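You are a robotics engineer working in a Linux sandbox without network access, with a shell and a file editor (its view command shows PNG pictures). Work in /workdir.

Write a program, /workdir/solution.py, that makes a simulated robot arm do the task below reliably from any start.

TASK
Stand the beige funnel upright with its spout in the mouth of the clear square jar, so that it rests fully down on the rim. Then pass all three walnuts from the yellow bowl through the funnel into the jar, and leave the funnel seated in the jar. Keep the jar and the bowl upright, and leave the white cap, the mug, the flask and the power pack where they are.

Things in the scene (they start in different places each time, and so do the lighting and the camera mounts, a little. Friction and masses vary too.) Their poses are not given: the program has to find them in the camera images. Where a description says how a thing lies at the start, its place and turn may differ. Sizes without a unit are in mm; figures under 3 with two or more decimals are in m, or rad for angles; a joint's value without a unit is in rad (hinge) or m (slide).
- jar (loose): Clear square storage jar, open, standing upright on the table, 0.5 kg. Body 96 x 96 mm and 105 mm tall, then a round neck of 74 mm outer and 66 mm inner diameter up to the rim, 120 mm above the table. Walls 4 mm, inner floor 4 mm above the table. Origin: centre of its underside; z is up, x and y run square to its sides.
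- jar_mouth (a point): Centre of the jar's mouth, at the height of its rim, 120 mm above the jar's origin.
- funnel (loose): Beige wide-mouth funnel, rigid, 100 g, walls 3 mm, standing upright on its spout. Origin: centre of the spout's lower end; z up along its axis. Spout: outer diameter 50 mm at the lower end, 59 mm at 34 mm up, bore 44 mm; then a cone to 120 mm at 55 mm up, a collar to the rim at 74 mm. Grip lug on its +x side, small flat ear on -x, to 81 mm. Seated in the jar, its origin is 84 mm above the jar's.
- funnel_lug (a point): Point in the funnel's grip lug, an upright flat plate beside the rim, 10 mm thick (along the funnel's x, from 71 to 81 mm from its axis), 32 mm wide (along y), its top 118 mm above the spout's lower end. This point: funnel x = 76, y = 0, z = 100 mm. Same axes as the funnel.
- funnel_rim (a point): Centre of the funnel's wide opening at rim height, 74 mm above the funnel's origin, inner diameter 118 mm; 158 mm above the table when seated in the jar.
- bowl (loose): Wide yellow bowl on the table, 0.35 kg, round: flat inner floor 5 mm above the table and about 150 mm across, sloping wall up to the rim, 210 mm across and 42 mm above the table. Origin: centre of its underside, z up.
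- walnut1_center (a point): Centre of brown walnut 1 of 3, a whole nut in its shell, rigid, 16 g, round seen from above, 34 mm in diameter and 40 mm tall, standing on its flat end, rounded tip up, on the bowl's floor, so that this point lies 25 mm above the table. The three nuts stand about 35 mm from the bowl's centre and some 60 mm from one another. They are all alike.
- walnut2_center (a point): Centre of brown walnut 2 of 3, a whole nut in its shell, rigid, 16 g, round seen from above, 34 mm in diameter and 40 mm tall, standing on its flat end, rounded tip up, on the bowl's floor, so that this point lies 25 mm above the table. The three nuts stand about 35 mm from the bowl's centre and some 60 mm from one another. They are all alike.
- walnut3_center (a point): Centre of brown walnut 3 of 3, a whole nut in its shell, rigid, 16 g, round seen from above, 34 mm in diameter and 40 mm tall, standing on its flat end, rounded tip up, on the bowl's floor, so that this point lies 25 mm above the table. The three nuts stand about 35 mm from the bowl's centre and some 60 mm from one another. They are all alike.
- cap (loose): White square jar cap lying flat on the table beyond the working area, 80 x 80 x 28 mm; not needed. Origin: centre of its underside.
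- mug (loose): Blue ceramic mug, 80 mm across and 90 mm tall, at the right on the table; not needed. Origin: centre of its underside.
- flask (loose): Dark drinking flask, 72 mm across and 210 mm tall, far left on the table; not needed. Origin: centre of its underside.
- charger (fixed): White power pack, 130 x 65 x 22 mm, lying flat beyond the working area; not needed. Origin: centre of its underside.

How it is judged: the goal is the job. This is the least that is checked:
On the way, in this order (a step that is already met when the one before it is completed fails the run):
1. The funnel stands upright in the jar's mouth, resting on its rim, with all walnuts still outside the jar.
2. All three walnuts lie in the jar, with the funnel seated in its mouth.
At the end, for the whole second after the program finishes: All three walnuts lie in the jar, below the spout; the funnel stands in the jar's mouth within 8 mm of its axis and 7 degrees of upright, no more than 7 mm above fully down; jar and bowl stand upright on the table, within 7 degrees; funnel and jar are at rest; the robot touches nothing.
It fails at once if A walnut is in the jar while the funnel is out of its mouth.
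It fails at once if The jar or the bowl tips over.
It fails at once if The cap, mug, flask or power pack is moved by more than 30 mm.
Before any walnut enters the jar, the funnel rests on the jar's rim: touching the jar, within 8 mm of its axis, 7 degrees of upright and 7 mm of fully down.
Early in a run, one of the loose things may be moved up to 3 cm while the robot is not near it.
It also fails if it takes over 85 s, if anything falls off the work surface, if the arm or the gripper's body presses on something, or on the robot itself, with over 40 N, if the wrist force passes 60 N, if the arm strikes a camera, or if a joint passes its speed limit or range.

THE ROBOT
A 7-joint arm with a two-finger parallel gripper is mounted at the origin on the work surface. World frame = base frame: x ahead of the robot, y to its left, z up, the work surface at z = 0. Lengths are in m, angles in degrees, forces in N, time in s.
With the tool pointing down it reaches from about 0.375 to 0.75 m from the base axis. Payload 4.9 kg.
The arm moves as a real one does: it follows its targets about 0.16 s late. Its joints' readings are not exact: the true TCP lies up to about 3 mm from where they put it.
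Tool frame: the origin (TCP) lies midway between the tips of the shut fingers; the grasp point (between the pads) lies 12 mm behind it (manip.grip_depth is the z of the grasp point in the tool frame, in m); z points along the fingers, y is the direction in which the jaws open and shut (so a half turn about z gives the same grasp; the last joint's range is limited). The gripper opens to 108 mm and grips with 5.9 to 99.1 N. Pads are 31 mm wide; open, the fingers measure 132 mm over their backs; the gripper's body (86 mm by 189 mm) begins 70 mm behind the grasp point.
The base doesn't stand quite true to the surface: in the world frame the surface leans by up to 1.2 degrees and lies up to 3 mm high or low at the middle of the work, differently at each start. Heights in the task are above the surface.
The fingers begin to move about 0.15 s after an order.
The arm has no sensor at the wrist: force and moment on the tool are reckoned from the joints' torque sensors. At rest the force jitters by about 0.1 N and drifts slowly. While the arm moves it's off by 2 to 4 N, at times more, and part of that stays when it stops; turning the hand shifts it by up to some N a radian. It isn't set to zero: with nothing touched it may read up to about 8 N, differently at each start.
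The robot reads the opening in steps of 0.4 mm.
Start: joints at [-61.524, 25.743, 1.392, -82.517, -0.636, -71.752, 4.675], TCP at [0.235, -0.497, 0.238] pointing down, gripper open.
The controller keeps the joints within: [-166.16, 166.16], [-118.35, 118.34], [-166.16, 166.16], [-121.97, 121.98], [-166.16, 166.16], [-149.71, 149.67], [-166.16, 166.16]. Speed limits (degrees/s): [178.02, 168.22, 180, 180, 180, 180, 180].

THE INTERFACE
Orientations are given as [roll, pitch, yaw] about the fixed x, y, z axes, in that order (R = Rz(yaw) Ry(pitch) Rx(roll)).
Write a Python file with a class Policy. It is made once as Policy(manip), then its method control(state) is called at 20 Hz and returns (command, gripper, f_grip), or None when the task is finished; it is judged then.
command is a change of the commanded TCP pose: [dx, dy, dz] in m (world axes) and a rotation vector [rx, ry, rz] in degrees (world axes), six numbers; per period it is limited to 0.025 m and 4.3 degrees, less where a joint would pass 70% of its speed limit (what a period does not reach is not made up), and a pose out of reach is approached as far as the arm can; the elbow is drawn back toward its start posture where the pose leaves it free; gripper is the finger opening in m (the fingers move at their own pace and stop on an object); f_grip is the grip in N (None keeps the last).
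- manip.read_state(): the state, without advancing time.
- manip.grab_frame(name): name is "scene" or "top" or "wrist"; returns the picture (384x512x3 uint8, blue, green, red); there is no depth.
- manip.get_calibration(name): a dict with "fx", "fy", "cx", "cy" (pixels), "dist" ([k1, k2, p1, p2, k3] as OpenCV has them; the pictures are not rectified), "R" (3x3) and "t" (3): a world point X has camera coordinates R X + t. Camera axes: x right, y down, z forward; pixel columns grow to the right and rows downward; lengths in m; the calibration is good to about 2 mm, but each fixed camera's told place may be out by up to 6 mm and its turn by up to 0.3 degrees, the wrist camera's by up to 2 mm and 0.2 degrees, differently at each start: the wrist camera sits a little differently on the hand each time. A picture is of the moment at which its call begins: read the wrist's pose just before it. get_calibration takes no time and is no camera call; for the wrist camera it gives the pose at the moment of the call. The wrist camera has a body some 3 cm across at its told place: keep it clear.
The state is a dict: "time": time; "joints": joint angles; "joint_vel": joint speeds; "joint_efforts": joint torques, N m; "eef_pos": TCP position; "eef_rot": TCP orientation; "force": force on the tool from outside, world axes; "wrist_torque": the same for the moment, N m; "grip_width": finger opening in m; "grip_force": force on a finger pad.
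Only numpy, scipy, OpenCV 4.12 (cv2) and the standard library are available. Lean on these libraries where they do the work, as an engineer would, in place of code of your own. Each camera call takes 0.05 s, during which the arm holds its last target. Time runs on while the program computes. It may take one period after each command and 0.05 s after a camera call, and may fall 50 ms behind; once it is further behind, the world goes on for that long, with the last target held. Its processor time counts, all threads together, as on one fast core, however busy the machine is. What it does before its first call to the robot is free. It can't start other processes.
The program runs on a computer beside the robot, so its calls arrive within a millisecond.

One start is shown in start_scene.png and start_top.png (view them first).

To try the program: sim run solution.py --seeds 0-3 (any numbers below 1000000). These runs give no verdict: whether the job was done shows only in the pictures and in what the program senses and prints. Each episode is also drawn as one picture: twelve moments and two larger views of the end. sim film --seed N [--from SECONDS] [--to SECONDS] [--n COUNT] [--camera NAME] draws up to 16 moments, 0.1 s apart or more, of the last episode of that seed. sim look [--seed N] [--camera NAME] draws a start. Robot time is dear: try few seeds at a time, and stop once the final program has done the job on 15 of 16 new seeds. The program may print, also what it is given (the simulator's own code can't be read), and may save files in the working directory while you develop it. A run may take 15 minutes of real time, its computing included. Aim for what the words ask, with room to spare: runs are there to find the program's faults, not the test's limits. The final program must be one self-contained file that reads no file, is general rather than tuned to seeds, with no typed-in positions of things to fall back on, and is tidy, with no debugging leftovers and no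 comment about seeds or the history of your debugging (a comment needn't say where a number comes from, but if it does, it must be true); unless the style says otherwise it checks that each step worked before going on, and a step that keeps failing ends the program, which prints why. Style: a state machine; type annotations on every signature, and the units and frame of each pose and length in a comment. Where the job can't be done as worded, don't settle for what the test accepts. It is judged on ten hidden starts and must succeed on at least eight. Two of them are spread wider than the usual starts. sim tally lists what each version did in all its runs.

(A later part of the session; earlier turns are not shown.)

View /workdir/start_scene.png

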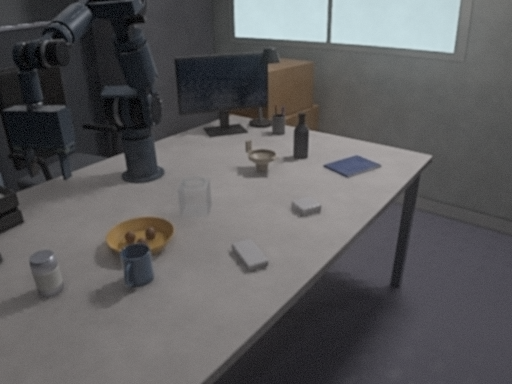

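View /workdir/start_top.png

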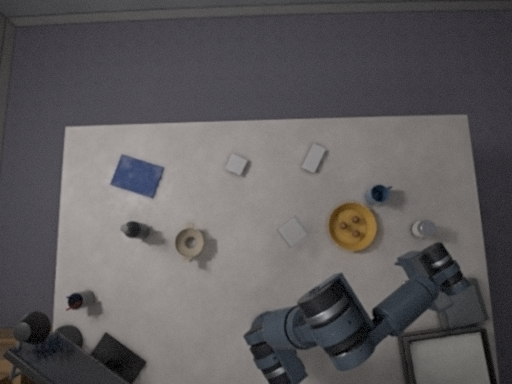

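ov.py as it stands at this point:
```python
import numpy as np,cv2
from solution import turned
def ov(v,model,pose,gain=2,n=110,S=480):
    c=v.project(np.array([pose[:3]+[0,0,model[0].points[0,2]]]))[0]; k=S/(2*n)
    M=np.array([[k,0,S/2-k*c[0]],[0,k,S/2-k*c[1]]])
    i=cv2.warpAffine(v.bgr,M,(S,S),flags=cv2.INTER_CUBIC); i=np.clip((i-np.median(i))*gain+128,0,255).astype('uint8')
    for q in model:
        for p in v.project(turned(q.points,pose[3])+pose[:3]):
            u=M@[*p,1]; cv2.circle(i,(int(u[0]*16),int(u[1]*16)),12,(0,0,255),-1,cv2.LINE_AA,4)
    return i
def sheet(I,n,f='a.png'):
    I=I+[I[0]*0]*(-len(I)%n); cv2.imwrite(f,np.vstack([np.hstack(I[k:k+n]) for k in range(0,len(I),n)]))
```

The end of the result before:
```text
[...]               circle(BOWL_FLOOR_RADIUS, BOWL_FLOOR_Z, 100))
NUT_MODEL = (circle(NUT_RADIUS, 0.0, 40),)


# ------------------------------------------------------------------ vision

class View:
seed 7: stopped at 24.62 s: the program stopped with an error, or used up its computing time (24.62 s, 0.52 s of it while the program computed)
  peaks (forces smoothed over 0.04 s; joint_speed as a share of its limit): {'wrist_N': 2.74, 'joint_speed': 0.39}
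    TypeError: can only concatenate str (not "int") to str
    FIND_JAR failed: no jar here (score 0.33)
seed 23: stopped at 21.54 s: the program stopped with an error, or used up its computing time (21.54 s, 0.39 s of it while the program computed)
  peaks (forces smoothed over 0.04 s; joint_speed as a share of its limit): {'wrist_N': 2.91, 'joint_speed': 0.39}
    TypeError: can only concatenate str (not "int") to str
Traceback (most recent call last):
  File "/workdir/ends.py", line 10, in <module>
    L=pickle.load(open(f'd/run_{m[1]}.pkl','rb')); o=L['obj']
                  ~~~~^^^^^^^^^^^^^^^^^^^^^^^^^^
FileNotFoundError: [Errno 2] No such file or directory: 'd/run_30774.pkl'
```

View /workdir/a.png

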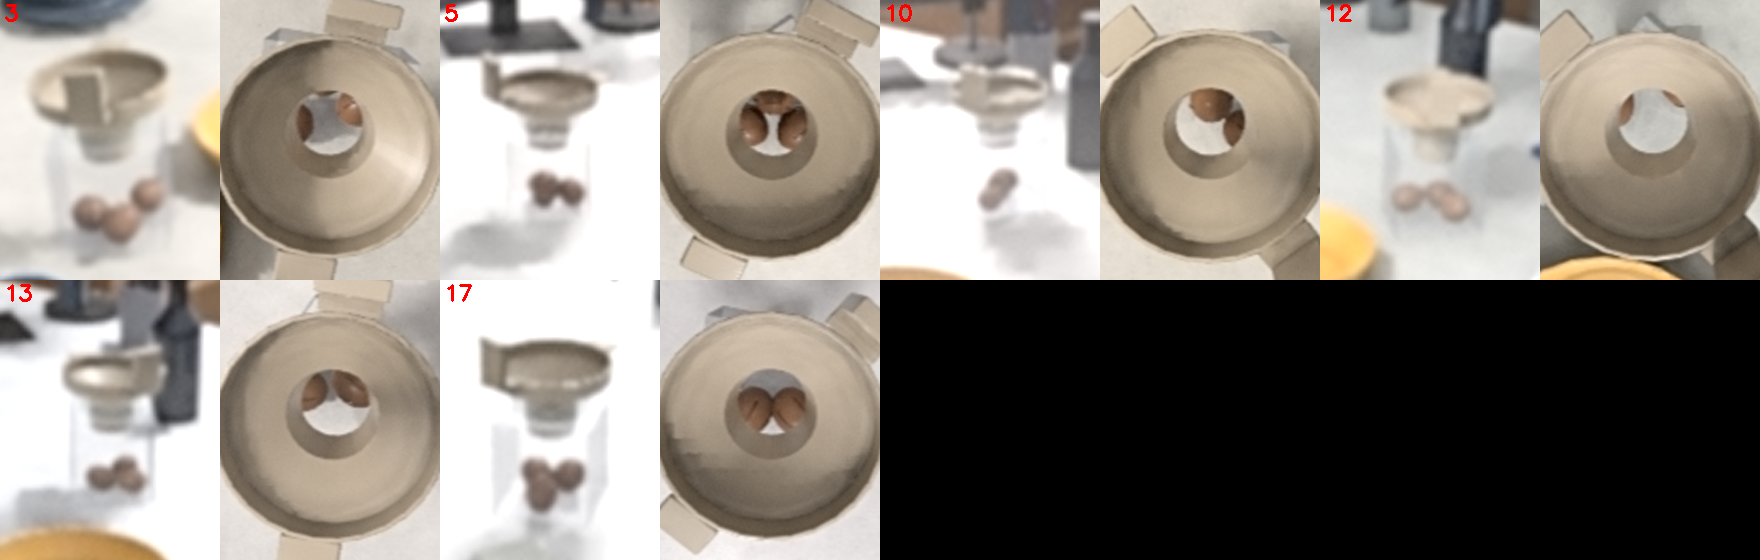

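```bash
cd /workdir; sed -i '/import Rotation/d' solution.py; sed -i 's/\b_n\b/_cnt/g' inj_tail.py inj2_tail.py
cat solution.py inj_tail.py dev_tail.py > inj.py;cat solution.py inj2_tail.py dev_tail.py > inj2.py; (sim run inj.py --seeds 7; sim run inj2.py --seeds 23) > r2.txt; grep -E "ran|peaks|fail|Stop|Done|rror" r2.txt; python3 ends.py r2.txt
```

View /workdir/a.png

```text
seed 7: ran (76.25 s, 0.75 s of it while the program computed)
  peaks (forces smoothed over 0.04 s; joint_speed as a share of its limit): {'wrist_N': 2.74, 'joint_speed': 0.39}
    FIND_JAR failed: no jar here (score 0.33)
    CHECK_SEAT failed: the funnel leans by 9 degrees
    Done: the funnel is seated and all walnuts have passed through it.
seed 23: ran (62.98 s, 0.62 s of it while the program computed)
  peaks (forces smoothed over 0.04 s; joint_speed as a share of its limit): {'wrist_N': 2.91, 'joint_speed': 0.4}
    GRASP_NUT failed: the fingers missed the walnut
    Done: the funnel is seated and all walnuts have passed through it.
7 jar 0.33 fun 1.02 bowl 1.35 dzjar 0.1 seat dz [-2.4 -0.8] dxy 1.2 tilt [9.  0.8] blk 0.00 nuts [3, 2, 1] touch -2.0 j7 88
23 jar 1.30 fun 1.18 bowl 1.34 dzjar 1.0 seat dz [-3.7 -2.7] dxy 1.3 tilt [0.8] blk 0.00 nuts [3, 3, 2, 1] touch -2.4 j7 75
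```

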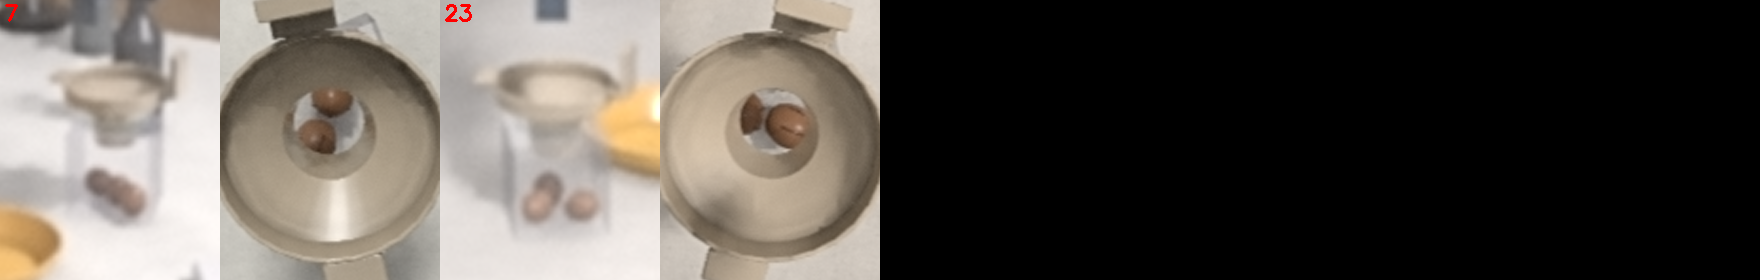

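```bash
cd /workdir; sim run solution.py --seeds 5000-5007 > f1.txt; grep -v drawn f1.txt
```

```text
seed 5000: ran (59.53 s, 0.53 s of it while the program computed)
  peaks (forces smoothed over 0.04 s; joint_speed as a share of its limit): {'wrist_N': 3.13, 'joint_speed': 0.41}
  printed:
    Done: the funnel is seated and all walnuts have passed through it.
seed 5001: ran (56.81 s, 0.56 s of it while the program computed)
  peaks (forces smoothed over 0.04 s; joint_speed as a share of its limit): {'wrist_N': 2.77, 'joint_speed': 0.3}
  printed:
    Done: the funnel is seated and all walnuts have passed through it.
seed 5002: ran (65.33 s, 0.53 s of it while the program computed)
  peaks (forces smoothed over 0.04 s; joint_speed as a share of its limit): {'wrist_N': 2.32, 'joint_speed': 0.4}
  printed:
    Done: the funnel is seated and all walnuts have passed through it.
seed 5003: ran (57.17 s, 0.47 s of it while the program computed)
  peaks (forces smoothed over 0.04 s; joint_speed as a share of its limit): {'wrist_N': 3.58, 'joint_speed': 0.41}
  printed:
    Done: the funnel is seated and all walnuts have passed through it.
seed 5004: ran (56.58 s, 0.58 s of it while the program computed)
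  peaks (forces smoothed over 0.04 s; joint_speed as a share of its limit): {'wrist_N': 2.43, 'joint_speed': 0.41}
  printed:
    Done: the funnel is seated and all walnuts have passed through it.
seed 5005: ran (61.49 s, 0.59 s of it while the program computed)
  peaks (forces smoothed over 0.04 s; joint_speed as a share of its limit): {'wrist_N': 3.52, 'joint_speed': 0.41}
  printed:
    Done: the funnel is seated and all walnuts have passed through it.
seed 5006: ran (56.13 s, 0.58 s of it while the program computed)
  peaks (forces smoothed over 0.04 s; joint_speed as a share of its limit): {'wrist_N': 2.97, 'joint_speed': 0.42}
  printed:
    Done: the funnel is seated and all walnuts have passed through it.
seed 5007: ran (61.08 s, 0.53 s of it while the program computed)
  peaks (forces smoothed over 0.04 s; joint_speed as a share of its limit): {'wrist_N': 3.47, 'joint_speed': 0.39}
  printed:
    Done: the funnel is seated and all walnuts have passed through it.
8 run
```

```bash
cd /workdir; sim run solution.py --seeds 5008-5015 > f2.txt; grep -vE "drawn|printed" f2.txt; grep -h drawn f1.txt f2.txt | head -20; sim film --seed 5000 --from 59 --n 1 --camera scene; python3 -c "
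import cv2,glob,os
f=max(glob.glob('pics/*'),key=os.path.getmtime);print(f,cv2.imread(f).shape)"
```

```text
seed 5008: ran (56.81 s, 0.56 s of it while the program computed)
  peaks (forces smoothed over 0.04 s; joint_speed as a share of its limit): {'wrist_N': 2.72, 'joint_speed': 0.4}
    Done: the funnel is seated and all walnuts have passed through it.
seed 5009: ran (59.56 s, 0.56 s of it while the program computed)
  peaks (forces smoothed over 0.04 s; joint_speed as a share of its limit): {'wrist_N': 2.85, 'joint_speed': 0.35}
    Done: the funnel is seated and all walnuts have passed through it.
seed 5010: ran (60.36 s, 0.56 s of it while the program computed)
  peaks (forces smoothed over 0.04 s; joint_speed as a share of its limit): {'wrist_N': 3.07, 'joint_speed': 0.39}
    Done: the funnel is seated and all walnuts have passed through it.
seed 5011: ran (57.96 s, 0.56 s of it while the program computed)
  peaks (forces smoothed over 0.04 s; joint_speed as a share of its limit): {'wrist_N': 2.28, 'joint_speed': 0.4}
    Done: the funnel is seated and all walnuts have passed through it.
seed 5012: ran (58.63 s, 0.53 s of it while the program computed)
  peaks (forces smoothed over 0.04 s; joint_speed as a share of its limit): {'wrist_N': 3.91, 'joint_speed': 0.4}
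    Done: the funnel is seated and all walnuts have passed through it.
seed 5013: ran (61.38 s, 0.58 s of it while the program computed)
  peaks (forces smoothed over 0.04 s; joint_speed as a share of its limit): {'wrist_N': 3.54, 'joint_speed': 0.39}
    Done: the funnel is seated and all walnuts have passed through it.
seed 5014: ran (55.98 s, 0.53 s of it while the program computed)
  peaks (forces smoothed over 0.04 s; joint_speed as a share of its limit): {'wrist_N': 4.19, 'joint_speed': 0.39}
    Done: the funnel is seated and all walnuts have passed through it.
seed 5015: ran (57.19 s, 0.54 s of it while the program computed)
  peaks (forces smoothed over 0.04 s; joint_speed as a share of its limit): {'wrist_N': 3.59, 'joint_speed': 0.39}
    Done: the funnel is seated and all walnuts have passed through it.
8 run
seed 5000 drawn, picture: /workdir/pics/film_54_5000.png
seed 5001 drawn, picture: /workdir/pics/film_54_5001.png
seed 5002 drawn, picture: /workdir/pics/film_54_5002.png
seed 5003 drawn, picture: /workdir/pics/film_54_5003.png
seed 5004 drawn, picture: /workdir/pics/film_54_5004.png
seed 5005 drawn, picture: /workdir/pics/film_54_5005.png
seed 5006 drawn, picture: /workdir/pics/film_54_5006.png
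seed 5007 drawn, picture: /workdir/pics/film_54_5007.png
seed 5008 drawn, picture: /workdir/pics/film_62_5008.png
seed 5009 drawn, picture: /workdir/pics/film_62_5009.png
seed 5010 drawn, picture: /workdir/pics/film_62_5010.png
seed 5011 drawn, picture: /workdir/pics/film_62_5011.png
seed 5012 drawn, picture: /workdir/pics/film_62_5012.png
seed 5013 drawn, picture: /workdir/pics/film_62_5013.png
seed 5014 drawn, picture: /workdir/pics/film_62_5014.png
seed 5015 drawn, picture: /workdir/pics/film_62_5015.png
picture: /workdir/pics/part_0_5000.png
pics/part_0_5000.png (450, 1200, 3)
```

```bash
cd /workdir; cat > fin.py <<'E'
import cv2,re,subprocess,numpy as np
T=open('f1.txt').read()+open('f2.txt').read()
dur={m[1]:float(m[2]) for m in re.finditer(r'seed (\d+): ran \(([\d.]+)',T)}
A=[];B=[]
for m in re.finditer(r'seed (\d+) drawn, picture: (\S+)',T):
    i=cv2.imread(m[2]); w=cv2.resize(i[675:1025,50:550],(440,308)); cv2.putText(w,m[1],(4,300),0,.7,(0,0,255),2); A.append(w)
    o=subprocess.run(f'sim film --seed {m[1]} --from {dur[m[1]]-.3:.1f} --n 1 --camera scene',shell=True,capture_output=True,text=True).stdout
    j=cv2.imread(o.split()[-1])[:,:600]; j=cv2.resize(j[130:350,90:490],None,fx=1.55,fy=1.55,interpolation=cv2.INTER_CUBIC); cv2.putText(j,m[1],(4,20),0,.7,(0,0,255),2); B.append(j)
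from ov import sheet
sheet(A,4,'a.png'); sheet(B,3,'b.png')
E
python3 fin.py; sim tally | tail -25
```

View /workdir/a.png

View /workdir/b.png

```text
versions 1-1: 1 runs
version 2, p1.py: 2 runs, on seeds 0-1; peak wrist force 2 N, highest fall 0 mm
version 3, p0.py: 24 runs, on seeds 0-23; peak wrist force 0 N, highest fall 0 mm
version 4, cal.py: 2 runs, on seeds 1,7; peak wrist force 28 N, highest fall 0 mm
version 5, dev.py: 2 runs, on seeds 0-1; peak wrist force 3 N, highest fall 82 mm
version 6, dev.py: 4 runs, on seeds 11,18-20; peak wrist force 3 N, highest fall 93 mm
version 7, cal.py: 1 runs, on seeds 21; peak wrist force 4 N, highest fall 0 mm
version 8, dev.py: 6 runs, on seeds 3,5,10,12-13,17; peak wrist force 3 N, highest fall 93 mm
version 9, inj.py: 1 runs, on seeds 7; peak wrist force 3 N, highest fall 0 mm
version 10, inj2.py: 1 runs, on seeds 23; peak wrist force 3 N, highest fall 0 mm
version 11, inj.py: 1 runs, on seeds 7; peak wrist force 3 N, highest fall 80 mm
version 12, inj2.py: 1 runs, on seeds 23; peak wrist force 3 N, highest fall 93 mm
version 13, solution.py as it stands: 16 runs, on seeds 5000-5015; peak wrist force 4 N, highest fall 98 mm
```

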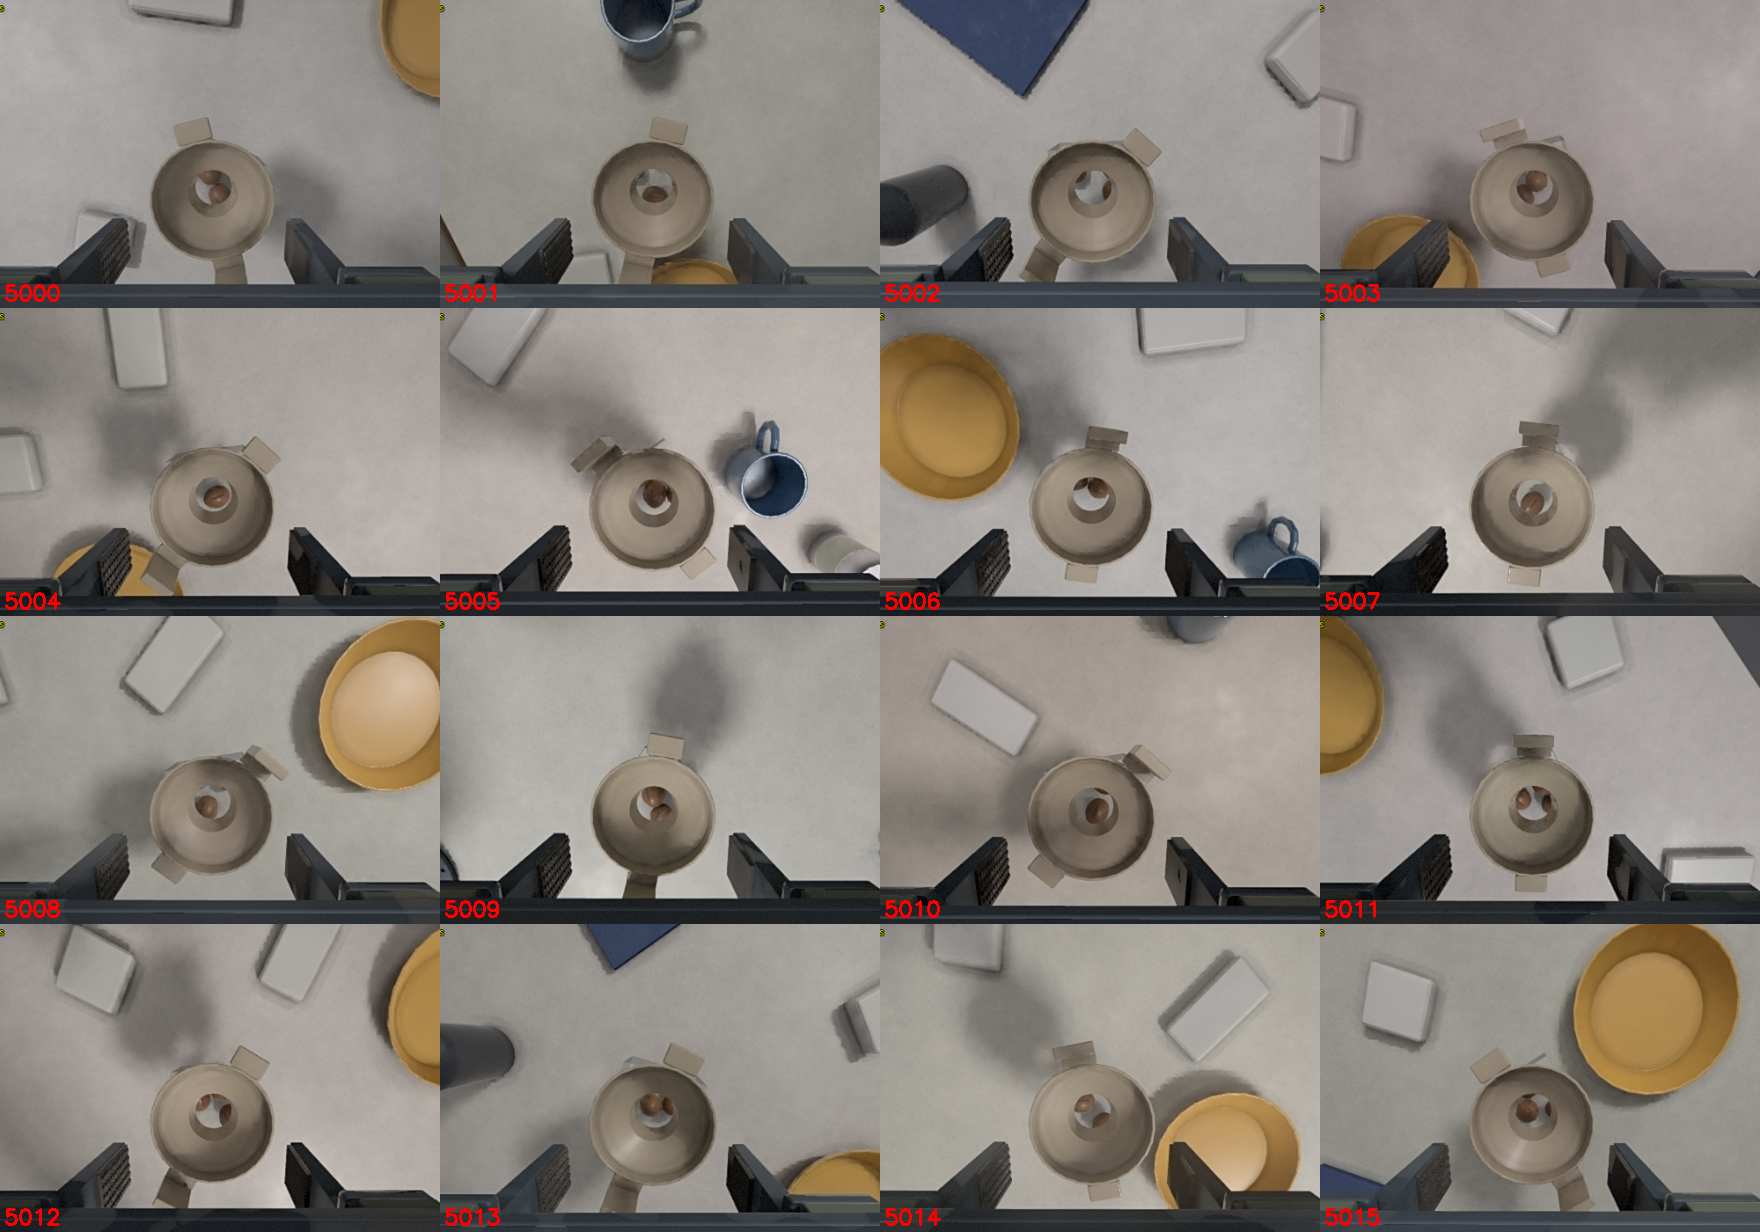

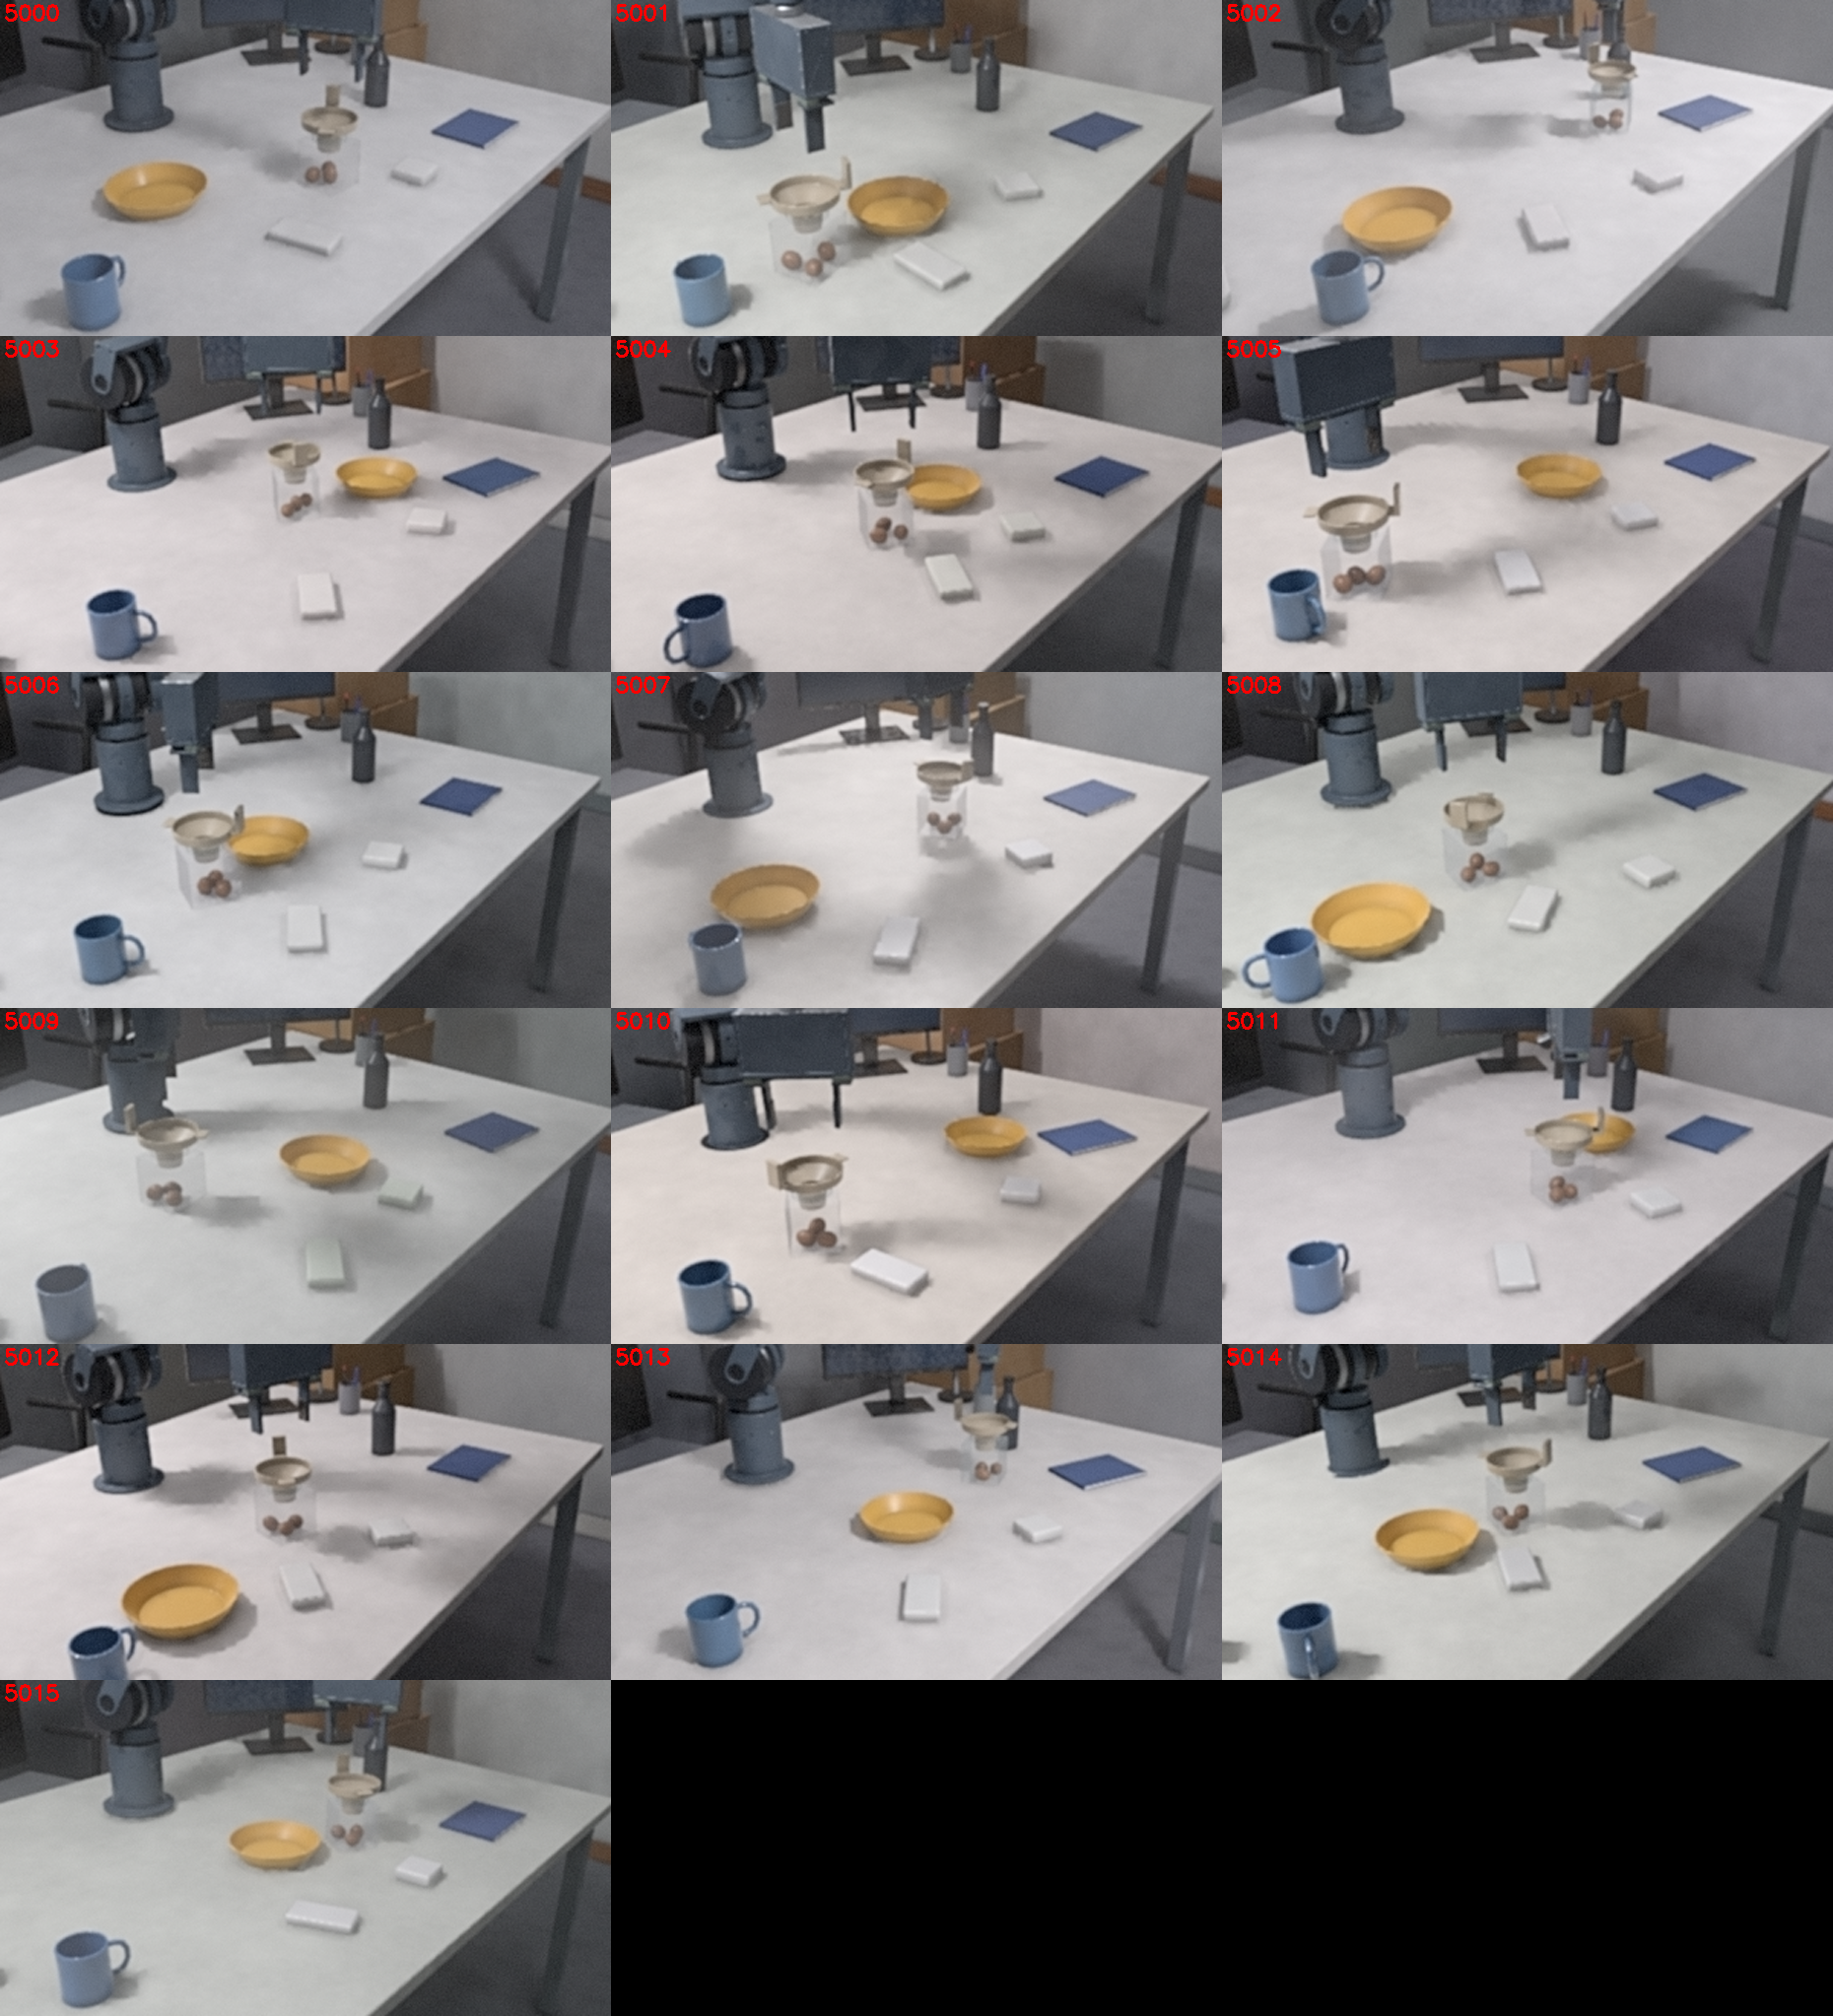

